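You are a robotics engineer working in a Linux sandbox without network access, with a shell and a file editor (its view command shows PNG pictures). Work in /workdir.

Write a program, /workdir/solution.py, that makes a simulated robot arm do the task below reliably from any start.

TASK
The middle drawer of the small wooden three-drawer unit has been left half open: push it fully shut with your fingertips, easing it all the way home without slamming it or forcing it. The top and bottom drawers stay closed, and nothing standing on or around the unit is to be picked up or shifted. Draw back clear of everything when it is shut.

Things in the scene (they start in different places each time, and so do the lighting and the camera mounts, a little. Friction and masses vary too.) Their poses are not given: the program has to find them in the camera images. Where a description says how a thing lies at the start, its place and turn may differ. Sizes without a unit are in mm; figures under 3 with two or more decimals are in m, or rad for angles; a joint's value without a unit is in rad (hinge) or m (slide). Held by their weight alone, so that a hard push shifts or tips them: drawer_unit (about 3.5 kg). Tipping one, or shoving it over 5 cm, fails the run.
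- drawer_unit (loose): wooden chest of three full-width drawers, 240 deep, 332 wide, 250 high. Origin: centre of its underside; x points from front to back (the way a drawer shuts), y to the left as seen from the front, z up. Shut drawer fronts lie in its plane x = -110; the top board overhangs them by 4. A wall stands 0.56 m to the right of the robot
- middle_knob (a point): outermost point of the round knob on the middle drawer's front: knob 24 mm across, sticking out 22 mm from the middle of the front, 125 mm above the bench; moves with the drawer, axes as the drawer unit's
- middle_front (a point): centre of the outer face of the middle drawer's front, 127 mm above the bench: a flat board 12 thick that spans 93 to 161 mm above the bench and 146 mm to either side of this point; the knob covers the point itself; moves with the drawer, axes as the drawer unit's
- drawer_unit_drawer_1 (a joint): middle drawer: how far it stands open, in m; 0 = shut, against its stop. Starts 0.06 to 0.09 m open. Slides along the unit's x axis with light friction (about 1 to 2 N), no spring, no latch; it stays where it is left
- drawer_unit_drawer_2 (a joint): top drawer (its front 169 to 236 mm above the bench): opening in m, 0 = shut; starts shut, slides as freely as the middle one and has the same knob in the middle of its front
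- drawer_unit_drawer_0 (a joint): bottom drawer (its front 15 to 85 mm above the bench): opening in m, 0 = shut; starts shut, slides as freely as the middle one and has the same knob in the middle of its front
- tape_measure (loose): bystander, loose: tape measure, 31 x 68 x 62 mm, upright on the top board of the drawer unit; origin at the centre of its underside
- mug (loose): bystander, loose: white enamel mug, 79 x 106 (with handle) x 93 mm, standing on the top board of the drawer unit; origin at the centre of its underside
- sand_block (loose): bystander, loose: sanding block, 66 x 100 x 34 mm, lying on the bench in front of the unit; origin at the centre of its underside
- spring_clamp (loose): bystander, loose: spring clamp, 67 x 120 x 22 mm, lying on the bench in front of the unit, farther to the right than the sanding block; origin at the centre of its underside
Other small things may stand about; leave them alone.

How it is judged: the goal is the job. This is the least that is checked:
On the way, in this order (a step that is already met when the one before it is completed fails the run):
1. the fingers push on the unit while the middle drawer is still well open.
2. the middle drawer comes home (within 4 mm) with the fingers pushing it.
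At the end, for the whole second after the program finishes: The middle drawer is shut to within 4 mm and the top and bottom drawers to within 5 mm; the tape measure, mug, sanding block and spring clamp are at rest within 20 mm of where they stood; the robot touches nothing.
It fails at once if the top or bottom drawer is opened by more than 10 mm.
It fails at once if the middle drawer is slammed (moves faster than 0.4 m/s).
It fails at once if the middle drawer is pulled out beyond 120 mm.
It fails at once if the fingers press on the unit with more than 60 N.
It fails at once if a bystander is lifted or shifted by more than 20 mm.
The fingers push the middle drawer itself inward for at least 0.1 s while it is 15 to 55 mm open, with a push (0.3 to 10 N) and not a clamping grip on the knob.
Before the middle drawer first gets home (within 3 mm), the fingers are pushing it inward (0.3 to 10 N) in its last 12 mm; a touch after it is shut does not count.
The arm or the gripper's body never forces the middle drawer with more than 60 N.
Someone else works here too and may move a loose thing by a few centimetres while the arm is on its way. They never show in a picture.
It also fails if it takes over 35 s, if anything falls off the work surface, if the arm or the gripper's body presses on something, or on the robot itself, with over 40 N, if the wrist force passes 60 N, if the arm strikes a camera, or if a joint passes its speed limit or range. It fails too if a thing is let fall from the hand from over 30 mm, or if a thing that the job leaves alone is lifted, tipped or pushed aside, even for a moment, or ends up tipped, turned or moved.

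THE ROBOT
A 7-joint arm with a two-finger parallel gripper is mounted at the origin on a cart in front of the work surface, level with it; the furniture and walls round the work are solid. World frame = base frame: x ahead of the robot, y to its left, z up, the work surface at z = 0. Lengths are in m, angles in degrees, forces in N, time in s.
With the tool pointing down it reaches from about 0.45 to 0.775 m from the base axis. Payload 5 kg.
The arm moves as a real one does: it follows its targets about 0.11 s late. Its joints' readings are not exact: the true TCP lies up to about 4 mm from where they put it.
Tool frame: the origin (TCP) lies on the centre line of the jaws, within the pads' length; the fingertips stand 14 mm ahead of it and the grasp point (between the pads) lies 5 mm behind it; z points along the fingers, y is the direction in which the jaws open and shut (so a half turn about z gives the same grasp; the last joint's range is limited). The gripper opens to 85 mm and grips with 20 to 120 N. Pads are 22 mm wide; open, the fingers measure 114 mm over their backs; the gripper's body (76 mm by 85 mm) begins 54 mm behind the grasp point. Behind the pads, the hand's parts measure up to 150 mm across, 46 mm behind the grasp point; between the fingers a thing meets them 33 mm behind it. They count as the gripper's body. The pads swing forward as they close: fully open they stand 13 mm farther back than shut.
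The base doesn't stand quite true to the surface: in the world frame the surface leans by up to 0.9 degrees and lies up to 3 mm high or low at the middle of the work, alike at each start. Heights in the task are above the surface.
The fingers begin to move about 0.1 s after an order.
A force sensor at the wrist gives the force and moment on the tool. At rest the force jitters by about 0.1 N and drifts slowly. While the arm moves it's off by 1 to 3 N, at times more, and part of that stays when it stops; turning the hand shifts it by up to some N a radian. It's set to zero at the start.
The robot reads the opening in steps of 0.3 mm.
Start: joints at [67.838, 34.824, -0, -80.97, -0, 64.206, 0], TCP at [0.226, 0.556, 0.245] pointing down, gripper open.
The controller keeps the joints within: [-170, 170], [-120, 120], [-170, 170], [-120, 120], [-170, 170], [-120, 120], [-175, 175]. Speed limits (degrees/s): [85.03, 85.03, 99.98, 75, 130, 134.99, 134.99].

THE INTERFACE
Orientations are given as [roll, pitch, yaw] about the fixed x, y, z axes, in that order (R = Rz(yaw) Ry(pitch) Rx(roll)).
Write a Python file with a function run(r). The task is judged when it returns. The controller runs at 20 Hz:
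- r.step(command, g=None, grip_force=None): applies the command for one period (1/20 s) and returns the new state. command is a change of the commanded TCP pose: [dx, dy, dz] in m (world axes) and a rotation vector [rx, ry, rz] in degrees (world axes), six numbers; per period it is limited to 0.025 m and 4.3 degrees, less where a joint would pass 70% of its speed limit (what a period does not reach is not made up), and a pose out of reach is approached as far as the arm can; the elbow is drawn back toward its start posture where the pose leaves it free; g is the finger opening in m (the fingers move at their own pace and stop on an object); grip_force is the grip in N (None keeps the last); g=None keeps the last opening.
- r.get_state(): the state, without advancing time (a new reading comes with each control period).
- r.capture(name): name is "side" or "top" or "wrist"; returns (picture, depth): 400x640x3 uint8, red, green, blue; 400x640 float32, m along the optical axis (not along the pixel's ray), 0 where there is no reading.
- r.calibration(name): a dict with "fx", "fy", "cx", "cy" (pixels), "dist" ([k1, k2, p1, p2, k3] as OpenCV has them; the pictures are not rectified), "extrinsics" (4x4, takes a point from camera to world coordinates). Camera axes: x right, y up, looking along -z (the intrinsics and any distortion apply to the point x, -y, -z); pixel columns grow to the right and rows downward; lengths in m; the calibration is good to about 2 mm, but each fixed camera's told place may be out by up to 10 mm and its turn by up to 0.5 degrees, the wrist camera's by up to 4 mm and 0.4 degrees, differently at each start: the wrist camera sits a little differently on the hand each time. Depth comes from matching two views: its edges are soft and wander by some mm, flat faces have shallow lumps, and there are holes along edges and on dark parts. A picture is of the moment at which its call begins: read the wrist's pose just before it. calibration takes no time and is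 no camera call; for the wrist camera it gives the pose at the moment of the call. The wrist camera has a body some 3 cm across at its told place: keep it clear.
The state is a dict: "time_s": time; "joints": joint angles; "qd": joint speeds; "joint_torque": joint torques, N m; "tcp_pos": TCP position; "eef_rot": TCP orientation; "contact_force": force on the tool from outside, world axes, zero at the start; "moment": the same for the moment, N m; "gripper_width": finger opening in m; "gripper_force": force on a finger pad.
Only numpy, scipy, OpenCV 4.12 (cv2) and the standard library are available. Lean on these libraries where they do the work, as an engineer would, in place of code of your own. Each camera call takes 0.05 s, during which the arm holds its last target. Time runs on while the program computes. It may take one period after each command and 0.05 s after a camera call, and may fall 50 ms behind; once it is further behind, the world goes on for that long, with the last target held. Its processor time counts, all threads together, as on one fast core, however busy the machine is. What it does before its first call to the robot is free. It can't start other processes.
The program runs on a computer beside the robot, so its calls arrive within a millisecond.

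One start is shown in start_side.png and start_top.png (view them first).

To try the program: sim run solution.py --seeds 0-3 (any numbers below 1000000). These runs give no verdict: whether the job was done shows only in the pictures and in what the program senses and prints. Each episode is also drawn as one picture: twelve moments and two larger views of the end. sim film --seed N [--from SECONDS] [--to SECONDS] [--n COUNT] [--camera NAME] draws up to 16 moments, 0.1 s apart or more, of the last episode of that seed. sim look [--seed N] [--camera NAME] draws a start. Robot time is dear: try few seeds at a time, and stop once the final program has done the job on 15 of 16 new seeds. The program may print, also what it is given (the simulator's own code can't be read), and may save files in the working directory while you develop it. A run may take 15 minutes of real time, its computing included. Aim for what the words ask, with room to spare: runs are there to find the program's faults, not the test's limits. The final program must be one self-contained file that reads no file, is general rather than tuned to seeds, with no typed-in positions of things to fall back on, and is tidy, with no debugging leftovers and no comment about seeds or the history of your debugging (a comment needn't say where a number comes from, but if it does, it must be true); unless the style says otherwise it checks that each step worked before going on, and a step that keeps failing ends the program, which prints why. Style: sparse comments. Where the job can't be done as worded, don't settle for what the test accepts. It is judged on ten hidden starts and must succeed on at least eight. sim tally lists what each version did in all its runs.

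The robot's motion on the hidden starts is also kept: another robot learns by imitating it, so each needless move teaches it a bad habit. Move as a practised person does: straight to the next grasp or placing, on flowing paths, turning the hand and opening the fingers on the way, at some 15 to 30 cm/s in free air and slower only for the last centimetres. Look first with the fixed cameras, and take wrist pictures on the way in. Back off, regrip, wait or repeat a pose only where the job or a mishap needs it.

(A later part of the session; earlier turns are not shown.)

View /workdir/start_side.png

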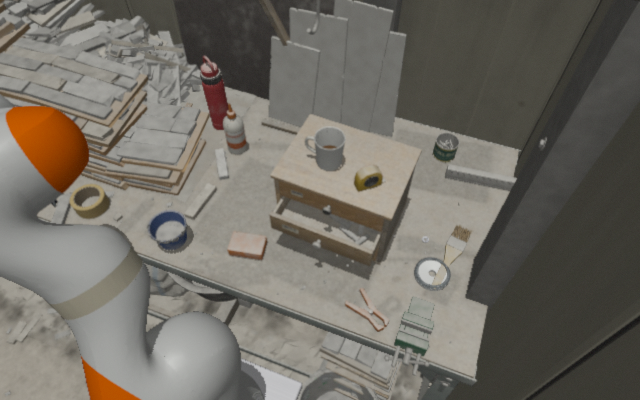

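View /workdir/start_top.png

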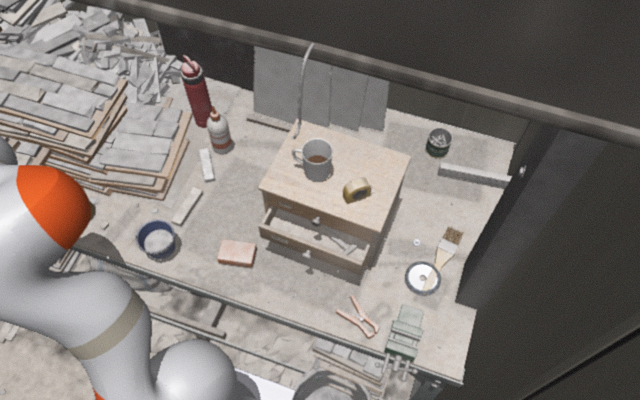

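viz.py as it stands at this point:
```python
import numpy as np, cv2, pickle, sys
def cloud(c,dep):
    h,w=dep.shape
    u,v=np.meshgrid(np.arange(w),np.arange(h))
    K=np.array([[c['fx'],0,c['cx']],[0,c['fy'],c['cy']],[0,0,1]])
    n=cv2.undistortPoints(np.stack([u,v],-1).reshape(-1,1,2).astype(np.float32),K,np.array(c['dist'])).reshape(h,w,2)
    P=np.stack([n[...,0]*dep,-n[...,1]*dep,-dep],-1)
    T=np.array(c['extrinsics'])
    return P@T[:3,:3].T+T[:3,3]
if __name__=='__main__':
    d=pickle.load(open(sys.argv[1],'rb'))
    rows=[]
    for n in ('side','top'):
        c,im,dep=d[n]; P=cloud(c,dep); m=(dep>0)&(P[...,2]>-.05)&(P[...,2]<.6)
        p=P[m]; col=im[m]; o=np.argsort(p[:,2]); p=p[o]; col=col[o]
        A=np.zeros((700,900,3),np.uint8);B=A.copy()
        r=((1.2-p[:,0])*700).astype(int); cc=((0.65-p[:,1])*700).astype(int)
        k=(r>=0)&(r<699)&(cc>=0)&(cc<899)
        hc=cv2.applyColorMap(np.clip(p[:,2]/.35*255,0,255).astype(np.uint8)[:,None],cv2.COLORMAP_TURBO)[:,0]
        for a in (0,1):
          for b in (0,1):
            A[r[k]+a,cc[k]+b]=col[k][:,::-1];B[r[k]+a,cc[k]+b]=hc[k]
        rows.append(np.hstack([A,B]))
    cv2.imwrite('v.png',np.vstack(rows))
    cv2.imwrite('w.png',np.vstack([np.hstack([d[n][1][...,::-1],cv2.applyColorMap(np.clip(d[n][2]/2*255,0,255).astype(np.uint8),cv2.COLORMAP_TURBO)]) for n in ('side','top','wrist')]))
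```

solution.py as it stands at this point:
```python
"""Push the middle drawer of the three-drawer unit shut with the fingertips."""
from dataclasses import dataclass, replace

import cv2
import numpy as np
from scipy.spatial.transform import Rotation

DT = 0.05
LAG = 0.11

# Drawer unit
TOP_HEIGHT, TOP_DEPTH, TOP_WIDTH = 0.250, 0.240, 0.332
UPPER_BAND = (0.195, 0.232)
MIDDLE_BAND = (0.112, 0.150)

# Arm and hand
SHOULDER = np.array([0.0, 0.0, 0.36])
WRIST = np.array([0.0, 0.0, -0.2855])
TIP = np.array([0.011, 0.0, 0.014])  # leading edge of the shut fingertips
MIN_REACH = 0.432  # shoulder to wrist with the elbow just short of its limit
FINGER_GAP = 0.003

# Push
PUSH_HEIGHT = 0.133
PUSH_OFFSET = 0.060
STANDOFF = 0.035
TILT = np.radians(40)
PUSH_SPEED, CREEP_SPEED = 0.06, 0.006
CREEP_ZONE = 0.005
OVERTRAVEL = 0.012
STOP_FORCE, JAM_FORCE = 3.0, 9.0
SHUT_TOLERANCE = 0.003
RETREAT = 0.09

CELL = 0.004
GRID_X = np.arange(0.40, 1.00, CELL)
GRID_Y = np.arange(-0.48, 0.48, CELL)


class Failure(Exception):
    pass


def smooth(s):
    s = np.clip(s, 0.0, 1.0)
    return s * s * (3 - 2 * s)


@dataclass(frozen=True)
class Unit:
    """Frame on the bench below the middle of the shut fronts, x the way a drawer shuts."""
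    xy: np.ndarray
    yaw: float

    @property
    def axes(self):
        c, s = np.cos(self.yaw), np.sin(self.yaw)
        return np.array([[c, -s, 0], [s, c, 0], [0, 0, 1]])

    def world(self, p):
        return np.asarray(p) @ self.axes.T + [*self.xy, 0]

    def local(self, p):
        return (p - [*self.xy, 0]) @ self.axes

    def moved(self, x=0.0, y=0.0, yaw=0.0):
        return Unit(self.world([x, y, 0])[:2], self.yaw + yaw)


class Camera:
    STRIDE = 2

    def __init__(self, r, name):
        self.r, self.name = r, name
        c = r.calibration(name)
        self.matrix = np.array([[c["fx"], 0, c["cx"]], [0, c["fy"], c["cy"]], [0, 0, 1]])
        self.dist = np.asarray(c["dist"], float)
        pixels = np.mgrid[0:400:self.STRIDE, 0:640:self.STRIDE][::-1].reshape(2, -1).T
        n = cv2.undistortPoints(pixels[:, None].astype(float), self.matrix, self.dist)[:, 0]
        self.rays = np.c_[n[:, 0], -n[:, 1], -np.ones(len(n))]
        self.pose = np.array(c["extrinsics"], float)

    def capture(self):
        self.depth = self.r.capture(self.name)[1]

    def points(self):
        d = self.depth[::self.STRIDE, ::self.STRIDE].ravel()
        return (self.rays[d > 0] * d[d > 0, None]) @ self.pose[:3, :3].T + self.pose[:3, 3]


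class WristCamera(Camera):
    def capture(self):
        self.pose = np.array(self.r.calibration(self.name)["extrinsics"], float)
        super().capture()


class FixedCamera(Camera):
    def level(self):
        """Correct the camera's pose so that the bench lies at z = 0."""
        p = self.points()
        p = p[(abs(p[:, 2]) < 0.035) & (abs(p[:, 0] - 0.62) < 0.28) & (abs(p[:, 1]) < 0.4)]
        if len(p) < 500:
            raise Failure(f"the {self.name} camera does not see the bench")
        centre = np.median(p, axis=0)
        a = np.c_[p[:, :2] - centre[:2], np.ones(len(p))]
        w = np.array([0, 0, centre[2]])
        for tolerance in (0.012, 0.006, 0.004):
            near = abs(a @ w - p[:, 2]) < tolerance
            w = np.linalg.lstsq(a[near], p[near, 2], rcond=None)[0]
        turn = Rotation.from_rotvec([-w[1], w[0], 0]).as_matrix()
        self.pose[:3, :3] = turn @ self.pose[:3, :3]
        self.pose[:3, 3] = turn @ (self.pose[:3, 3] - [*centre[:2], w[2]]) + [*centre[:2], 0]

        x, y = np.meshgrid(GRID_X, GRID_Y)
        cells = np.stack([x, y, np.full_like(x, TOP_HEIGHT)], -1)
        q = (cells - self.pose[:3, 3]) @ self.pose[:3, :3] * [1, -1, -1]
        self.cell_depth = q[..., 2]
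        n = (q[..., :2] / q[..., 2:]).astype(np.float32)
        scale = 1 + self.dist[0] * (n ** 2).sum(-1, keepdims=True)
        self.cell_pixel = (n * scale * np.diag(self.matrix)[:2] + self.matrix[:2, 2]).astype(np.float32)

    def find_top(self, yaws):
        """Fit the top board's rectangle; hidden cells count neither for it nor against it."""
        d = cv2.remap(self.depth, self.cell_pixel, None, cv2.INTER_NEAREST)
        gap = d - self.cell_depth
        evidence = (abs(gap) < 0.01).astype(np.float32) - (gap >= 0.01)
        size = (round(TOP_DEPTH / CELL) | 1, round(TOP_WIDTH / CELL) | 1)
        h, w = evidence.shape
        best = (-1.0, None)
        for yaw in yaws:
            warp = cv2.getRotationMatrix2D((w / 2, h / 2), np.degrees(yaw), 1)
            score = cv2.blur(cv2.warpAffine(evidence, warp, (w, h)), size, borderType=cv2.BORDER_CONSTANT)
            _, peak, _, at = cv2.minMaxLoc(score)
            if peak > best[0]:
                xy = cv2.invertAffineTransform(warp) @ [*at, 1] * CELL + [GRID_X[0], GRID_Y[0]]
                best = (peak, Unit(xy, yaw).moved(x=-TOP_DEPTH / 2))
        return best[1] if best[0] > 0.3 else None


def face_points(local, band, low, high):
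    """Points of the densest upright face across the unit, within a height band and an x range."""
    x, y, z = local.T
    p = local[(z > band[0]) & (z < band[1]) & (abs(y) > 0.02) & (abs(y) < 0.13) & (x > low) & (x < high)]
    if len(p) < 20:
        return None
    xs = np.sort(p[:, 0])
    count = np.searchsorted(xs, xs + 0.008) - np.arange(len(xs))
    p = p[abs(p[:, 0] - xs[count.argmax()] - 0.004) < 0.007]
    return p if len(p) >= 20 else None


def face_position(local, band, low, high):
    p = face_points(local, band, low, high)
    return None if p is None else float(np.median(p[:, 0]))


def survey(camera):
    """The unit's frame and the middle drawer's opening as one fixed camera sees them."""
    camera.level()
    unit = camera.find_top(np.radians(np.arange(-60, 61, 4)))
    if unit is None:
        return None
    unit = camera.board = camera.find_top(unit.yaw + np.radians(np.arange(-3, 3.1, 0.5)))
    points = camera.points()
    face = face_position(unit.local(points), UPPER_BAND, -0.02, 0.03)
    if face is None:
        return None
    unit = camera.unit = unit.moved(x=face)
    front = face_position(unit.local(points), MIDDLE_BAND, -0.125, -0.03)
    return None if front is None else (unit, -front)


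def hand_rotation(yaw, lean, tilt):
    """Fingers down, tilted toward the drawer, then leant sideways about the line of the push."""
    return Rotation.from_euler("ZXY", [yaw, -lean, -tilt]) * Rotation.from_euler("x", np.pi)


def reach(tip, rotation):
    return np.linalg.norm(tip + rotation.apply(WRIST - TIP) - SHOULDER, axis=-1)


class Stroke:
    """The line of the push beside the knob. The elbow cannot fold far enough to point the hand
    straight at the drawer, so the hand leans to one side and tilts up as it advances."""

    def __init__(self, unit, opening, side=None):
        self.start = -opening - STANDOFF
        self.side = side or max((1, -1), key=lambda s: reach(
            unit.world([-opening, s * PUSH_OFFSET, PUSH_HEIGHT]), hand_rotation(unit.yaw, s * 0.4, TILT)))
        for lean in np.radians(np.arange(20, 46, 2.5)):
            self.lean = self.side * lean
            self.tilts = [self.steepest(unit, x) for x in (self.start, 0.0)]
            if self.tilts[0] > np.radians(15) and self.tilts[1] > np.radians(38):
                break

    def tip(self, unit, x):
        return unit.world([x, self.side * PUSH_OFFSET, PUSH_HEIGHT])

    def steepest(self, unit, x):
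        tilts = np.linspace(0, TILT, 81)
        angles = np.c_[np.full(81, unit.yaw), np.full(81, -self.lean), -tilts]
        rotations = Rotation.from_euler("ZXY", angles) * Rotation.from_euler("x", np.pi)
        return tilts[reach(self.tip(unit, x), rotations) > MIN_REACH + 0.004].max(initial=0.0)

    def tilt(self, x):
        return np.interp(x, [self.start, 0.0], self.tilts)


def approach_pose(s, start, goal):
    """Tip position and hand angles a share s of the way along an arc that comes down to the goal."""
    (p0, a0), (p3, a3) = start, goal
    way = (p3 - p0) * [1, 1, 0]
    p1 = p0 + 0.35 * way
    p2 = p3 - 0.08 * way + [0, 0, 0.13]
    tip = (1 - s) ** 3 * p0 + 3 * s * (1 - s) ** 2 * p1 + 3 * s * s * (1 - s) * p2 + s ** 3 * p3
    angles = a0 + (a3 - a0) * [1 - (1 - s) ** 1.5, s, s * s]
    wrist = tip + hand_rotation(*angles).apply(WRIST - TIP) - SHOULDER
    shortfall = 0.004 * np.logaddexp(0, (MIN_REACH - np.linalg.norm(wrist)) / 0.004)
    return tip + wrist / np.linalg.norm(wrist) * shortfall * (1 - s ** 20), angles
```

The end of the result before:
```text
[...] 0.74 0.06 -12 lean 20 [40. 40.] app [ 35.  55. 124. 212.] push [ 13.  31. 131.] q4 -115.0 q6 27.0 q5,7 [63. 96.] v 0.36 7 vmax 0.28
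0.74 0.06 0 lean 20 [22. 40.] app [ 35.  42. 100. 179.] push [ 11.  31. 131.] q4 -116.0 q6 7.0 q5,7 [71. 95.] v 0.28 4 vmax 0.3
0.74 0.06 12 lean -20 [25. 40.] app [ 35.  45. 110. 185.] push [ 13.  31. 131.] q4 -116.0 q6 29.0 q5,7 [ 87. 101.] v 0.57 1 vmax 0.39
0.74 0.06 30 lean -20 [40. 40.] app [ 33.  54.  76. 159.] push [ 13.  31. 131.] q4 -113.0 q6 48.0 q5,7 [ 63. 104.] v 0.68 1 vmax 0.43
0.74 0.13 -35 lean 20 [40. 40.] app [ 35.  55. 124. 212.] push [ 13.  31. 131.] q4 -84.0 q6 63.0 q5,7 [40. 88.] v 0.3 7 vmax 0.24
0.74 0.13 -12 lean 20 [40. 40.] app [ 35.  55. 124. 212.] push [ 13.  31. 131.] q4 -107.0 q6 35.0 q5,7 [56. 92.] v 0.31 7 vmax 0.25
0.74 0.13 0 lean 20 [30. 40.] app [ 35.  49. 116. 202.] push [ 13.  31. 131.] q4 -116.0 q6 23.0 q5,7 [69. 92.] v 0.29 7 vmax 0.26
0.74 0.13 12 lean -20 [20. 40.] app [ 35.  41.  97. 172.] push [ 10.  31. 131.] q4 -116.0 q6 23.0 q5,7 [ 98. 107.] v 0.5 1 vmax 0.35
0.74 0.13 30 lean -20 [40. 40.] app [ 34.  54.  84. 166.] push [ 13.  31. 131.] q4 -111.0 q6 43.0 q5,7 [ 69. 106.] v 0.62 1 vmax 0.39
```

```bash
cd /workdir; python3 - <<'E'
s=open('solution.py').read()
s=s.replace('''            if self.tilts[0] > np.radians(15) and self.tilts[1] > np.radians(38):
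                break
''','''            if self.tilts[0] > np.radians(15) and self.tilts[1] > np.radians(38) and self.wrist_bent(unit):
                break
''').replace('''    def tilt(self, x):''','''    def wrist_bent(self, unit):
        """Whether the hand points well out of the arm's plane, clear of the wrist's singularity."""
        rotation = hand_rotation(unit.yaw, self.lean, self.tilts[1])
        wrist = self.tip(unit, 0.0) + rotation.apply(WRIST - TIP)
        across = np.array([wrist[1], -wrist[0], 0]) / np.hypot(*wrist[:2])
        return self.side * rotation.apply([0, 0, 1]) @ across > 0.4

    def tilt(self, x):''')
open('solution.py','w').write(s)
E
python3 kin.py | awk '{for(i=1;i<=NF;i++) if($i=="q6") print $1,$2,$3,$5,$(i+1)}' | sort -k5 -n | head -5
cat > rec.py <<'E'
class Rec:
    def __init__(s,r): s.r=r; s.log=[]; s.caps=[]
    def step(s,c,g=None,grip_force=None):
        st=s.r.step(c,g=g,grip_force=grip_force); s.log.append((list(c),st)); return st
    def get_state(s): return s.r.get_state()
    def calibration(s,n): return s.r.calibration(n)
    def capture(s,n):
        c=s.r.calibration(n); st=s.r.get_state(); o=s.r.capture(n); s.caps.append((n,c,st,o)); return o
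_run=run
def run(r):
    import pickle,glob
    R=Rec(r)
    try: _run(R)
    finally:
        k=len(glob.glob('/workdir/data/r*.pkl')); print('record',k)
        pickle.dump((R.log,R.caps),open('/workdir/data/r%d.pkl'%k,'wb'))
E
cat > exp.txt <<'E'

def run(r):
    cams=[FixedCamera(r,n) for n in('side','top')]; w=WristCamera(r,'wrist')
    for c in cams: c.capture()
    f=[survey(c) for c in cams]
    u=Unit(np.mean([a[0].xy for a in f],0),np.mean([a[0].yaw for a in f])); o=np.mean([a[1] for a in f])
    S=Stroke(u,o); print(u,o,S.lean,S.tilts)
    st=r.get_state(); B={'p':np.array(st['tcp_pos']),'R':Rotation.from_euler('xyz',st['eef_rot'],degrees=True)}
    def go(tip,a):
        R=hand_rotation(*a);p=tip-R.apply(TIP)
        st=r.step([*(p-B['p']),*(R*B['R'].inv()).as_rotvec(degrees=True)],g=FINGER_GAP,grip_force=20);B['p'],B['R']=p,R;return st
    start=(B['p']+B['R'].apply(TIP),np.array([np.radians(st['eef_rot'][2]),0,0]))
    goal=(S.tip(u,S.start),np.array([u.yaw,S.lean,S.tilts[0]]))
    ss=np.linspace(0,1,60);P=np.array([approach_pose(s,start,goal)[0] for s in ss]);L=np.r_[0,np.cumsum(np.linalg.norm(np.diff(P,axis=0),axis=1))]
    d=v=0;looks=[(.3,cams[0]),(.22,w),(.16,cams[0]),(.12,w),(.06,w),(.02,cams[0]),(.002,w)]
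    while d<L[-1]:
        v=min(v+.5*DT,.27,np.sqrt(2*.35*(L[-1]-d))+.005);d+=v*DT
        go(*approach_pose(np.interp(d,L,ss),start,goal))
        if looks and L[-1]-d<looks[0][0]:
            c=looks.pop(0)[1];c.capture()
            if c is not w:
                b=c.find_top(u.yaw+np.radians(np.arange(-8,8.1,1)));print('shift',b.xy-c.board.xy,b.yaw-c.board.yaw)
                if np.linalg.norm(b.xy-c.board.xy)>.015: return
    x=S.start;v=0;looks=[-.06,-.045,-.03,-.015];F=[]
    while x<.025:
        v=min(v+.3*DT,PUSH_SPEED,np.sqrt(CREEP_SPEED**2+2*.1*max(0,-.015-x)));x+=v*DT
        st=go(S.tip(u,x),[u.yaw,S.lean,S.tilt(x)]);F.append(-st['contact_force']@u.axes[:,0])
        if looks and x>looks[0]: looks.pop(0);w.capture()
        if F[-1]>9 or (x>-.02 and F[-1]-np.median(F[-15:])>3): break
    print('stop',x,F[-5:])
    for i in range(4): go(S.tip(u,x),[u.yaw,S.lean,S.tilt(x)])
    for i in range(1,25):
        s=smooth(i/24);xx=x-RETREAT*s
        go(S.tip(u,xx)+[0,0,.03*s*s],[u.yaw,S.lean,S.tilt(xx)])
        if i in(8,11,14,24): w.capture()
    cams[0].capture()
E
cat solution.py exp.txt rec.py > dbg.py; sim run dbg.py --seeds 6-6
```

```text
0.74 -0.15 -12 20 0.0
0.74 0 0 20 0.0
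0.74 0.06 0 20 7.0
0.74 -0.06 -12 20 15.0
0.665 0.13 0 20 22.0
seed 6: ran (11.25 s)
  peaks (forces smoothed over 0.04 s; joint_speed as a share of its limit): {'wrist_N': 8.85, 'joint_speed': 0.54}
  printed:
    Unit(xy=array([ 0.59358422, -0.05227164]), yaw=np.float64(0.21816615649929122)) 0.0877117106215803 -0.3490658503988659 [np.float64(0.5148721293383273), np.float64(0.6981317007977318)]
    shift [-0.00171092  0.0058667 ] -0.017453292519943292
    shift [-0.00171092  0.0058667 ] -0.017453292519943292
    shift [0.00141129 0.0085716 ] -0.034906585039886584
    stop -0.001817401473731101 [np.float64(0.8422260124752884), np.float64(0.7709703067897741), np.float64(0.7191164084233405), np.float64(0.5114598976539655), np.float64(4.667414249040295)]
    record 0
seed 6 drawn, picture: /workdir/pics/film_8_6.png
1 run
```

View /workdir/pics/film_8_6.png

```bash
cd /workdir; cat > an.py <<'E'
import numpy as np,cv2,pickle,sys
from solution import *
from viz import cloud
np.set_printoptions(precision=3,suppress=True,linewidth=170)
log,caps=pickle.load(open(sys.argv[1],'rb'))
u=Unit(np.array([0.59358,-0.05227]),0.21817)
for c,st in log[::1]:
    R=Rotation.from_euler('xyz',st['eef_rot'],degrees=True)
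    tip=u.local(st['tcp_pos']+R.apply(TIP))
    print(round(st['time_s'],2),(tip*1000).round(1),(st['contact_force']@u.axes).round(1),st['joints'].round(0),round(st['gripper_width'],4))
T=[]
for n,c,st,(im,dep) in caps:
    if n!='wrist': continue
    Q=u.local(cloud(c,dep)[dep>0]);Q=Q[(abs(Q[:,0]+.04)<.12)&(abs(Q[:,1])<.14)&(Q[:,2]>-.01)&(Q[:,2]<.29)]
    I=np.zeros((300,240,3),np.uint8);I[:,160]=(0,0,255)
    I[(289.9-Q[:,2]*1000).astype(int),((Q[:,0]+.16)*1000).astype(int)]=255
    im=cv2.resize(im[...,::-1],(480,300));im[cv2.resize(dep,(480,300),interpolation=0)==0]=(255,0,255);cv2.putText(im,'%.2f'%st['time_s'],(5,20),0,.7,(0,255,0),2)
    T.append(np.hstack([im,I]))
while len(T)%3:T.append(T[0]*0)
cv2.imwrite('v.png',np.vstack([np.hstack(T[i:i+3]) for i in range(0,len(T),3)]))
E
python3 an.py data/r0.pkl
```

View /workdir/v.png

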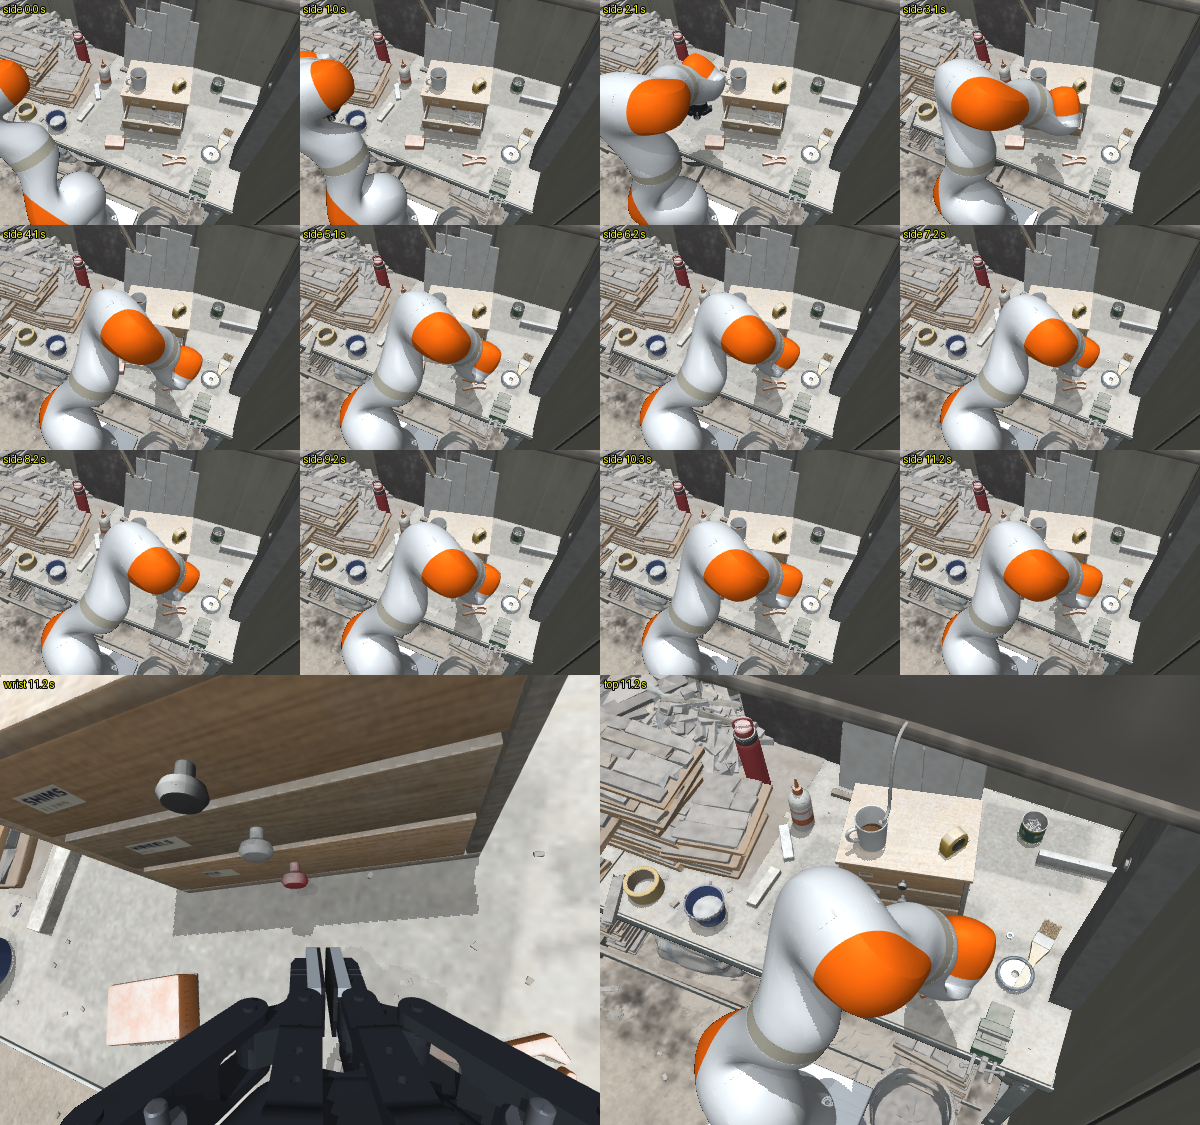

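```text
0.15 [-220.6  682.   231.3] [-0.   0.4  0. ] [ 68.  35.  -0. -81.   0.  64.   0.] 0.0855
0.2 [-220.7  681.5  231.3] [-0.4  1.1 -0. ] [ 68.  35.  -0. -81.   0.  64.   0.] 0.0855
0.25 [-220.6  680.1  231.3] [-0.4  1.3  0.1] [ 68.  35.  -0. -81.   0.  64.   0.] 0.0798
0.3 [-220.2  677.6  231.3] [-0.5  0.8  0.3] [ 68.  34.  -0. -82.   0.  64.   0.] 0.0732
0.35 [-219.7  673.8  231.3] [0.4 1.2 0.3] [ 67.  34.  -0. -82.   0.  64.   0.] 0.0663
0.4 [-219.1  668.8  231.3] [-0.1  1.1 -0. ] [ 67.  34.  -0. -83.   1.  63.   0.] 0.0591
0.45 [-218.2  662.5  231.3] [-0.2  0.5  0.1] [ 67.  33.  -0. -84.   1.  63.   0.] 0.0517
0.5 [-217.2  655.   231.4] [-0.2  1.2  0.3] [ 66.  32.  -1. -85.   1.  63.   0.] 0.0439
0.55 [-215.9  646.3  231.5] [ 0.5  1.8 -0.3] [ 65.  32.  -1. -86.   1.  62.   0.] 0.0362
0.6 [-214.6  636.3  231.6] [0.6 1.5 0.2] [ 65.  31.  -1. -88.   2.  61.  -0.] 0.0281
0.65 [-213.1  625.1  231.7] [ 0.1  1.2 -0.7] [ 64.  30.  -1. -89.   2.  61.  -0.] 0.0201
0.7 [-211.4  612.8  231.9] [0.5 0.6 0.4] [ 63.  29.  -1. -91.   3.  60.  -0.] 0.0123
0.75 [-209.6  599.7  232.1] [-0.8 -0.   2.3] [ 62.  27.  -2. -93.   3.  59.  -1.] 0.0046
0.8 [-207.8  586.4  232.3] [-1.  -0.1  0.8] [ 61.  26.  -2. -94.   4.  59.  -1.] 0.0032
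0.85 [-206.   573.1  232.6] [0.3 0.1 0.5] [ 60.  25.  -2. -96.   4.  58.  -1.] 0.0029
0.9 [-204.2  559.7  232.8] [ 0.9 -0.2 -0.1] [ 59.  24.  -2. -98.   5.  58.  -2.] 0.0029
0.95 [-202.5  546.3  233. ] [ 0.4  1.6 -1. ] [ 58.  23.  -3. -99.   5.  57.  -2.] 0.0029
1.0 [-200.7  532.9  233.3] [0.4 0.6 0.6] [  57.   22.   -3. -101.    6.   56.   -3.] 0.0029
1.05 [-198.9  519.6  233.5] [ 0.6 -0.2 -0.3] [  56.   21.   -3. -102.    6.   56.   -4.] 0.0029
1.1 [-197.2  506.1  233.7] [ 0.2 -0.3 -0.4] [  54.   20.   -4. -104.    7.   55.   -4.] 0.0029
1.15 [-195.4  492.8  233.9] [ 2.5 -0.4  0.8] [  53.   19.   -4. -105.    7.   55.   -5.] 0.0029
1.2 [-193.7  479.4  234.1] [1.2 0.  1. ] [  52.   18.   -4. -106.    8.   54.   -6.] 0.0029
1.25 [-191.8  466.   234.3] [ 2.1 -1.5  0.6] [  51.   17.   -5. -108.    8.   54.   -7.] 0.0029
1.3 [-190.1  452.6  234.4] [ 1.5 -0.4 -0.2] [  49.   16.   -5. -109.    9.   53.   -8.] 0.0029
1.35 [-188.3  439.2  234.6] [ 1.5 -0.4  0.1] [  48.   16.   -6. -110.    9.   53.   -9.] 0.0029
1.4 [-186.6  425.8  234.7] [ 0.2 -0.2 -0.1] [  47.   15.   -6. -111.   10.   52.  -10.] 0.0029
1.45 [-184.8  412.4  234.7] [ 1.8 -0.   0.3] [  45.   14.   -7. -112.   10.   52.  -12.] 0.0029
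1.5 [-183.   399.   234.7] [-1.3 -0.9  0.1] [  44.   13.   -7. -113.   11.   52.  -13.] 0.0029
1.55 [-181.1  385.7  234.8] [ 1.5 -1.5  2. ] [  43.   13.   -8. -114.   11.   51.  -14.] 0.0029
1.6 [-179.   372.4  234.9] [-1.4 -1.2  1. ] [  41.   12.   -9. -115.   12.   51.  -16.] 0.0029
1.65 [-176.5  359.1  235.1] [-1.1 -0.3  0.4] [  40.   12.   -9. -115.   12.   51.  -17.] 0.0029
1.7 [-173.3  346.1  235.7] [-1.  -0.1 -0.1] [  38.   11.  -10. -116.   13.   51.  -19.] 0.0029
1.75 [-169.5  333.2  236.3] [-0.1 -0.5 -0.8] [  37.   11.  -10. -116.   14.   51.  -20.] 0.0029
1.8 [-165.3  320.4  237.2] [0.9 0.2 0.2] [  35.   11.  -11. -116.   14.   51.  -22.] 0.0029
1.85 [-161.1  307.7  237.9] [-0.  -0.5  0.8] [  34.   11.  -12. -116.   15.   51.  -24.] 0.0029
1.9 [-157.   294.8  238.6] [ 0.1 -0.   0.1] [  32.   11.  -12. -116.   16.   51.  -25.] 0.0029
1.95 [-153.2  281.9  239.1] [ 0.5 -0.3 -0.9] [  31.   11.  -13. -116.   17.   51.  -27.] 0.0029
2.0 [-149.6  268.9  239.4] [ 1.3 -0.6  0. ] [  29.   11.  -14. -116.   17.   51.  -29.] 0.0029
2.05 [-146.4  255.8  239.5] [0.1 0.2 0. ] [  28.   11.  -14. -116.   18.   51.  -31.] 0.0029
2.1 [-143.4  242.6  239.4] [0.4 0.1 0.4] [  26.   11.  -15. -116.   19.   51.  -32.] 0.0029
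2.15 [-140.8  229.4  239.1] [ 1.  -0.   0.4] [  24.   11.  -16. -116.   20.   51.  -34.] 0.0029
2.25 [-137.3  207.6  238.1] [ 0.3 -0.3  0.5] [  22.   12.  -17. -116.   21.   51.  -37.] 0.0029
2.3 [-136.1  199.5  237.5] [0.8 3.2 1.1] [  21.   12.  -17. -116.   22.   51.  -39.] 0.0029
2.35 [-134.7  188.4  236.5] [0.8 1.4 0.7] [  19.   12.  -18. -116.   23.   51.  -40.] 0.0029
2.4 [-133.4  175.8  235.3] [ 1.1  0.4 -1. ] [  18.   12.  -18. -116.   24.   51.  -42.] 0.0029
2.45 [-132.2  162.6  233.7] [ 0.  -0.6  0.7] [  16.   13.  -18. -116.   25.   51.  -44.] 0.0029
2.5 [-131.3  149.4  231.9] [ 1.2 -2.1  1.5] [  14.   13.  -19. -116.   26.   51.  -46.] 0.0029
2.6 [-130.6  127.6  228.4] [ 0.8 -0.5  1.4] [  11.   14.  -20. -116.   28.   51.  -50.] 0.0029
2.65 [-130.3  119.5  226.8] [0.9 1.6 2.4] [  10.   14.  -20. -116.   29.   51.  -51.] 0.0029
2.7 [-130.1  108.6  224.5] [1.2 1.3 0.7] [   9.   15.  -20. -116.   30.   51.  -53.] 0.0029
2.75 [-130.    96.2  221.6] [ 0.7 -1.   0.1] [   7.   16.  -20. -116.   31.   50.  -55.] 0.0029
2.85 [-130.4   75.   216.2] [ 0.3 -0.3  1. ] [   3.   17.  -21. -116.   34.   50.  -59.] 0.0029
2.9 [-130.4   67.2  213.8] [0.7 1.8 0.6] [   2.   17.  -21. -116.   35.   50.  -61.] 0.0029
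2.95 [-130.3   56.6  210.5] [-0.1  0.   0.3] [   0.   18.  -21. -116.   37.   50.  -63.] 0.0029
3.05 [-130.7   36.6  203.5] [0.8 0.1 1.5] [  -3.   19.  -20. -116.   40.   49.  -67.] 0.0029
3.1 [-130.4   29.   200.5] [1.8 2.5 2.3] [  -5.   20.  -20. -116.   41.   49.  -68.] 0.0029
3.15 [-129.8   18.8  196.2] [1.4 1.7 2.1] [  -6.   21.  -20. -116.   43.   49.  -71.] 0.0029
3.2 [-129.2    7.4  191. ] [ 1.5 -0.4  2.4] [  -9.   22.  -20. -116.   45.   49.  -73.] 0.0029
3.25 [-128.4   -3.7  185.4] [ 0.1 -1.5  1.5] [ -11.   23.  -19. -116.   47.   49.  -76.] 0.0029
3.35 [-127.3  -20.3  175.8] [ 1.  -0.7  1.8] [ -14.   25.  -18. -116.   51.   48.  -80.] 0.0029
3.4 [-126.6  -25.7  172.2] [0.9 0.4 2.8] [ -15.   26.  -18. -116.   52.   48.  -81.] 0.0029
3.45 [-125.6  -32.1  167.3] [ 1.  -0.8  2.5] [ -17.   27.  -17. -115.   54.   48.  -83.] 0.0029
3.5 [-124.9  -38.4  161.8] [ 1.1 -1.8  0.5] [ -19.   28.  -16. -115.   56.   48.  -85.] 0.0029
3.55 [-124.3  -44.1  156.2] [ 0.2 -3.2 -0.5] [ -20.   29.  -16. -115.   58.   48.  -88.] 0.0029
3.65 [-123.7  -51.6  147.4] [ 0.1 -1.7  0.6] [ -22.   31.  -15. -116.   61.   47.  -91.] 0.0029
3.7 [-123.4  -53.7  144.6] [ 0.4 -1.1  1.4] [ -23.   31.  -15. -116.   62.   47.  -92.] 0.0029
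3.75 [-123.   -55.8  141.1] [ 0.5 -2.   0.4] [ -24.   32.  -14. -116.   63.   47.  -93.] 0.0029
3.85 [-122.9  -58.7  135.7] [ 0.3 -1.3 -0. ] [ -25.   33.  -13. -116.   64.   47.  -95.] 0.0029
3.9 [-122.9  -59.4  134.3] [ 0.3 -1.3  0.1] [ -25.   33.  -13. -116.   65.   47.  -96.] 0.0029
3.95 [-122.5  -59.8  133.4] [ 0.4 -1.3  0. ] [ -26.   33.  -12. -116.   65.   47.  -96.] 0.0029
4.0 [-121.6  -60.   133.1] [ 0.  -1.2  0.7] [ -26.   33.  -12. -116.   65.   46.  -96.] 0.0029
4.05 [-120.  -60.  133.] [-0.1 -1.3  0.9] [ -26.   33.  -12. -116.   65.   46.  -96.] 0.0029
4.1 [-117.7  -60.   133. ] [ 0.1 -1.6  0.9] [ -26.   33.  -11. -116.   65.   46.  -96.] 0.0029
4.15 [-115.   -60.1  133. ] [ 0.9 -1.2  0.5] [ -27.   34.  -11. -115.   66.   46.  -96.] 0.0029
4.2 [-112.  -60.  133.] [ 1.  -1.1  0.8] [ -27.   34.  -10. -115.   66.   45.  -96.] 0.0029
4.25 [-109.1  -60.   133. ] [ 1.  -1.2  0.9] [ -27.   34.  -10. -115.   66.   45.  -96.] 0.0029
4.3 [-106.1  -60.   133. ] [ 0.5 -0.7  1.2] [ -27.   34.  -10. -115.   67.   45.  -97.] 0.0029
4.35 [-103.1  -60.   133. ] [ 0.8 -0.8  1. ] [ -27.   34.  -10. -115.   67.   45.  -97.] 0.0029
4.4 [-100.1  -60.   133. ] [ 1.  -0.7  0.7] [ -27.   34.   -9. -114.   67.   45.  -97.] 0.0029
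4.45 [-97.1 -60.  133. ] [ 0.9 -0.7  0.8] [ -27.   34.   -9. -114.   68.   45.  -97.] 0.0029
4.5 [-94.1 -60.  133. ] [ 0.5 -1.8  0.8] [ -27.   35.   -9. -114.   68.   44.  -97.] 0.0029
4.55 [-91.1 -59.9 133. ] [-3.3 -0.6  1.2] [ -27.   35.   -8. -114.   69.   44.  -97.] 0.0029
4.6 [-88.1 -60.  133. ] [-0.7 -1.5  2. ] [ -27.   35.   -8. -114.   69.   44.  -97.] 0.0029
4.65 [-85.1 -60.  133. ] [-1.1 -1.4  2.5] [ -27.   35.   -8. -114.   69.   44.  -97.] 0.0029
4.7 [-82.1 -60.  133. ] [-1.  -1.5  2.7] [ -27.   35.   -7. -113.   69.   44.  -97.] 0.0029
4.75 [-79.1 -60.1 133. ] [-0.7 -1.5  2.5] [ -28.   35.   -7. -113.   70.   43.  -97.] 0.0029
4.8 [-76.1 -60.  133. ] [-0.3 -1.4  2.5] [ -28.   36.   -7. -113.   70.   43.  -97.] 0.0029
4.85 [-73.1 -60.  133. ] [-0.6 -1.2  2.1] [ -28.   36.   -6. -113.   70.   43.  -98.] 0.0029
4.9 [-70.1 -60.  133. ] [-0.5 -0.8  1.8] [ -28.   36.   -6. -113.   71.   43.  -98.] 0.0029
4.95 [-67.1 -60.  133. ] [-0.8 -1.2  2.2] [ -28.   36.   -6. -112.   71.   43.  -98.] 0.0029
5.0 [-64.1 -60.  133. ] [-0.3 -1.4  2.2] [ -28.   36.   -5. -112.   71.   42.  -98.] 0.0029
5.1 [-59.3 -60.  133. ] [-0.5 -2.   1.9] [ -28.   36.   -4. -112.   72.   42.  -98.] 0.0029
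5.15 [-57.4 -60.  133. ] [-1.1 -1.2  2. ] [ -28.   37.   -4. -112.   72.   42.  -98.] 0.0029
5.2 [-54.9 -60.  133. ] [-1.3 -1.3  2. ] [ -29.   37.   -4. -112.   72.   42.  -98.] 0.0029
5.25 [-52. -60. 133.] [-1.2 -1.3  1.8] [ -29.   37.   -3. -111.   72.   41.  -98.] 0.0029
5.3 [-49.1 -60.  133. ] [-0.6 -1.1  1.8] [ -29.   37.   -3. -111.   73.   41.  -98.] 0.0029
5.4 [-44.2 -60.  133. ] [-0.7 -1.8  2.2] [ -29.   37.   -2. -111.   73.   41.  -99.] 0.0029
5.45 [-42.4 -60.  133. ] [-1.  -1.3  2.6] [ -29.   37.   -2. -111.   74.   41.  -99.] 0.0029
5.5 [-39.8 -60.  133. ] [-0.7 -1.3  3. ] [ -29.   38.   -2. -111.   74.   40.  -99.] 0.0029
5.55 [-37.  -60.  133.1] [-0.7 -1.4  3.3] [ -29.   38.   -2. -110.   74.   40.  -99.] 0.0029
5.6 [-34.1 -60.1 133. ] [-0.9 -1.5  2.6] [ -29.   38.   -2. -110.   75.   40.  -99.] 0.0029
5.7 [-29.3 -60.  133. ] [-0.8 -1.3  2.4] [ -29.   38.   -1. -110.   75.   40.  -99.] 0.0029
5.75 [-27.7 -60.  133. ] [-1.6 -0.9  2.6] [ -29.   38.   -1. -110.   75.   40. -100.] 0.0029
5.8 [-25.6 -60.  133. ] [-1.3 -1.2  2.4] [ -29.   39.   -1. -110.   75.   40. -100.] 0.0029
5.85 [-23.4 -60.  133. ] [-0.9 -1.5  2.3] [ -29.   39.   -0. -109.   76.   39. -100.] 0.0029
5.9 [-21.4 -60.  133. ] [-0.3 -1.2  2.2] [ -30.   39.    0. -109.   76.   39. -100.] 0.0029
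5.95 [-19.6 -60.  133. ] [-0.3 -1.1  2.4] [ -30.   39.    0. -109.   76.   39. -100.] 0.0029
6.0 [-18.1 -60.  133. ] [-0.4 -1.2  2.1] [ -30.   39.    1. -109.   76.   39. -100.] 0.0029
6.05 [-16.9 -60.  133. ] [-0.5 -1.3  2.5] [ -30.   39.    1. -109.   76.   39. -100.] 0.0029
6.1 [-15.9 -60.  133. ] [-0.7 -1.3  2.4] [ -30.   39.    1. -109.   76.   39. -100.] 0.0029
6.2 [-14.9 -60.  133. ] [-0.7 -1.2  2.3] [ -30.   39.    1. -109.   76.   39. -100.] 0.0029
6.25 [-14.7 -60.  133. ] [-0.7 -1.2  2.4] [ -30.   39.    1. -109.   76.   38. -100.] 0.0029
6.3 [-14.4 -60.  133. ] [-0.7 -1.1  2.2] [ -30.   39.    1. -109.   76.   38. -100.] 0.0029
6.35 [-14.1 -60.  133. ] [-0.6 -1.   2.1] [ -30.   39.    2. -109.   76.   38. -100.] 0.0029
6.4 [-13.8 -60.  133. ] [-0.8 -1.   2.1] [ -30.   39.    2. -109.   76.   38. -100.] 0.0029
6.45 [-13.5 -60.  133. ] [-0.8 -1.2  2.1] [ -30.   39.    2. -109.   76.   38. -100.] 0.0029
6.5 [-13.2 -60.  133. ] [-0.8 -1.1  2. ] [ -31.   39.    2. -109.   76.   38. -100.] 0.0029
6.55 [-12.9 -60.  133. ] [-0.9 -1.3  2.1] [ -31.   39.    2. -109.   76.   38. -100.] 0.0029
6.6 [-12.6 -60.  133. ] [-0.8 -1.3  2.1] [ -31.   39.    2. -109.   76.   38. -100.] 0.0029
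6.65 [-12.3 -59.9 133. ] [-0.9 -1.2  1.9] [ -31.   39.    3. -109.   76.   38. -100.] 0.0029
6.7 [-12.  -59.9 133. ] [-0.7 -1.   2. ] [ -31.   39.    3. -109.   76.   38. -100.] 0.0029
6.75 [-11.7 -59.9 133. ] [-0.5 -0.9  2.1] [ -31.   39.    3. -109.   76.   38. -100.] 0.0029
6.8 [-11.4 -60.  133. ] [-0.6 -1.1  2.3] [ -31.   40.    3. -108.   76.   38. -100.] 0.0029
6.85 [-11.1 -60.  133.1] [-0.6 -1.   2.3] [ -31.   40.    3. -108.   76.   38. -100.] 0.0029
6.9 [-10.8 -59.9 133.1] [-0.8 -1.2  2.3] [ -31.   40.    3. -108.   76.   37. -100.] 0.0029
6.95 [-10.5 -60.  133. ] [-0.7 -1.   2.4] [ -31.   40.    3. -108.   76.   37. -100.] 0.0029
7.0 [-10.2 -59.9 133. ] [-0.8 -1.1  2.3] [ -31.   40.    3. -108.   76.   37. -100.] 0.0029
7.05 [ -9.9 -59.9 133. ] [-0.7 -0.9  2.3] [ -32.   40.    4. -108.   76.   37. -100.] 0.0029
7.1 [ -9.6 -60.  133. ] [-0.8 -1.   2.3] [ -32.   40.    4. -108.   76.   37. -100.] 0.0029
7.15 [ -9.3 -59.9 133.1] [-0.7 -1.1  2.3] [ -32.   40.    4. -108.   76.   37. -100.] 0.0029
7.2 [ -9. -60. 133.] [-0.6 -1.1  2.1] [ -32.   40.    4. -108.   76.   37. -100.] 0.0029
7.25 [ -8.7 -59.9 133. ] [-0.8 -1.1  2.1] [ -32.   40.    4. -108.   76.   37. -100.] 0.0029
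7.3 [ -8.4 -60.  133. ] [-0.7 -1.1  2.6] [ -32.   40.    4. -108.   76.   37. -100.] 0.0029
7.35 [ -8.1 -59.9 133. ] [-0.9 -1.   2.5] [ -32.   40.    5. -108.   76.   37. -100.] 0.0029
7.4 [ -7.8 -60.  133. ] [-0.6 -1.   2.6] [ -32.   40.    5. -108.   76.   37. -100.] 0.0029
7.45 [ -7.5 -59.9 133. ] [-0.7 -1.   2.4] [ -32.   40.    5. -108.   76.   37. -100.] 0.0029
7.5 [ -7.2 -59.9 133. ] [-0.8 -1.2  2. ] [ -33.   40.    5. -108.   76.   36. -100.] 0.0029
7.55 [ -6.9 -60.  133. ] [-0.8 -1.3  2.1] [ -33.   40.    5. -108.   76.   36. -100.] 0.0029
7.6 [ -6.6 -60.  133. ] [-0.8 -1.2  2.2] [ -33.   40.    5. -108.   76.   36. -100.] 0.0029
7.65 [ -6.3 -60.  133. ] [-0.7 -1.1  2.2] [ -33.   40.    6. -108.   76.   36. -100.] 0.0029
7.7 [ -6.  -59.9 133. ] [-0.5 -1.   2.4] [ -33.   40.    6. -108.   76.   36. -100.] 0.0029
7.75 [ -5.7 -60.  133. ] [-0.5 -1.1  2.3] [ -33.   40.    6. -108.   76.   36. -100.] 0.0029
7.8 [ -5.4 -59.9 133. ] [-0.7 -1.1  2.4] [ -33.   40.    6. -108.   76.   36. -100.] 0.0029
7.85 [ -5.1 -60.  133. ] [-0.6 -1.   2.5] [ -33.   40.    6. -108.   75.   36. -100.] 0.0029
7.9 [ -4.8 -59.9 133. ] [-0.7 -1.   2.4] [ -33.   40.    6. -108.   75.   36. -100.] 0.0029
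7.95 [ -4.5 -60.  133. ] [-0.7 -1.1  2.5] [ -33.   40.    6. -108.   75.   36. -100.] 0.0029
8.0 [ -4.2 -59.9 133. ] [-0.6 -1.1  2.1] [ -34.   40.    7. -108.   75.   36. -100.] 0.0029
8.05 [ -3.9 -60.  133. ] [-0.6 -1.   2.2] [ -34.   40.    7. -108.   75.   36. -100.] 0.0029
8.1 [ -3.6 -60.  133.1] [-0.8 -1.2  2.2] [ -34.   40.    7. -108.   75.   35. -100.] 0.0029
8.15 [ -3.3 -60.  133.1] [-0.8 -1.   2.4] [ -34.   40.    7. -108.   75.   35. -100.] 0.0029
8.2 [ -3.1 -59.9 133. ] [-0.7 -1.2  2.3] [ -34.   40.    7. -108.   75.   35. -100.] 0.0029
8.25 [ -2.7 -59.9 133. ] [-0.5 -0.9  2. ] [ -34.   40.    7. -108.   75.   35. -100.] 0.0029
8.3 [ -2.4 -60.  133. ] [-4.7 -0.9  3.7] [ -34.   40.    7. -108.   75.   35. -100.] 0.0029
8.35 [ -2.3 -59.9 132.9] [-7.2 -1.4  6. ] [ -34.   40.    7. -108.   75.   35. -100.] 0.0029
8.4 [ -2.1 -60.  133. ] [-6.9 -1.3  5.7] [ -34.   40.    8. -108.   75.   35. -100.] 0.0029
8.45 [ -2. -60. 133.] [-7.  -1.3  5.8] [ -34.   40.    8. -108.   75.   35. -100.] 0.0029
8.5 [ -2. -60. 133.] [-7.1 -1.2  5.5] [ -35.   40.    8. -108.   75.   35. -100.] 0.0029
8.55 [ -2. -60. 133.] [-6.7 -1.4  5.4] [ -35.   40.    8. -108.   75.   35. -100.] 0.0029
8.6 [ -2.1 -60.  133. ] [-1.9 -1.3  3.2] [ -35.   40.    8. -108.   75.   35. -100.] 0.0029
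8.65 [ -2.8 -60.  133. ] [ 1.3 -1.3  1.3] [ -35.   40.    8. -108.   75.   35. -100.] 0.0029
8.7 [ -4.2 -59.9 133. ] [ 1.1 -1.4  1.5] [ -35.   40.    8. -108.   74.   35. -100.] 0.0029
8.75 [ -6.3 -59.9 133.1] [ 1.  -1.3  1.3] [ -35.   40.    8. -108.   74.   35.  -99.] 0.0029
8.8 [ -9.  -60.  133.2] [ 1.2 -1.4  0.7] [ -35.   40.    8. -108.   74.   35.  -99.] 0.0029
8.85 [-12.5 -59.9 133.4] [ 0.8 -1.4  1.2] [ -35.   40.    8. -109.   73.   35.  -99.] 0.0029
8.9 [-16.4 -59.9 133.8] [ 0.6 -1.4  0.9] [ -35.   39.    8. -109.   72.   35.  -98.] 0.0029
9.0 [-23.6 -60.1 134.8] [ 1.3 -1.1  1.2] [ -36.   39.    7. -109.   71.   36.  -98.] 0.0029
9.05 [-26.7 -60.  135.4] [ 1.6 -1.6  0.7] [ -36.   38.    7. -110.   71.   36.  -97.] 0.0029
9.1 [-31.1 -59.9 136.2] [ 1.1 -1.   0.6] [ -36.   38.    7. -110.   70.   36.  -97.] 0.0029
9.2 [-39.4 -60.1 138.3] [ 0.8 -1.9  1.3] [ -36.   37.    7. -111.   69.   37.  -96.] 0.0029
9.25 [-42.9 -60.  139.3] [ 1.1 -1.9  0.2] [ -36.   37.    6. -111.   68.   37.  -95.] 0.0029
9.3 [-47.6 -60.  140.9] [ 1.9 -1.5  0.9] [ -36.   36.    6. -111.   67.   37.  -95.] 0.0029
9.4 [-56.1 -60.1 144. ] [ 1.4 -1.7  0.4] [ -36.   35.    5. -112.   66.   38.  -94.] 0.0029
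9.45 [-59.5 -60.  145.4] [ 1.5 -0.9  0.2] [ -36.   35.    5. -112.   65.   38.  -93.] 0.0029
9.5 [-63.9 -59.9 147.4] [ 0.7 -1.3  0.1] [ -36.   34.    5. -112.   64.   38.  -92.] 0.0029
9.55 [-68.7 -59.9 149.7] [ 0.5 -1.   0.8] [ -36.   34.    5. -112.   63.   39.  -92.] 0.0029
9.6 [-73.4 -60.  152.1] [ 0.3 -1.4  1.3] [ -36.   33.    4. -113.   62.   39.  -91.] 0.0029
9.65 [-77.7 -60.  154.5] [ 0.7 -1.2  0.9] [ -36.   33.    4. -113.   61.   40.  -90.] 0.0029
9.7 [-81.6 -60.  156.7] [ 0.3 -1.4  0.9] [ -36.   32.    4. -113.   61.   40.  -90.] 0.0029
9.75 [-84.9 -60.  158.7] [-0.  -1.7  1.2] [ -36.   32.    3. -113.   60.   41.  -89.] 0.0029
9.8 [-87.7 -60.1 160.4] [ 0.4 -1.5  1.9] [ -36.   31.    3. -114.   59.   41.  -89.] 0.0029
9.85 [-89.6 -60.1 161.7] [-0.1 -1.1  1.3] [ -36.   31.    3. -114.   59.   41.  -89.] 0.0029
```

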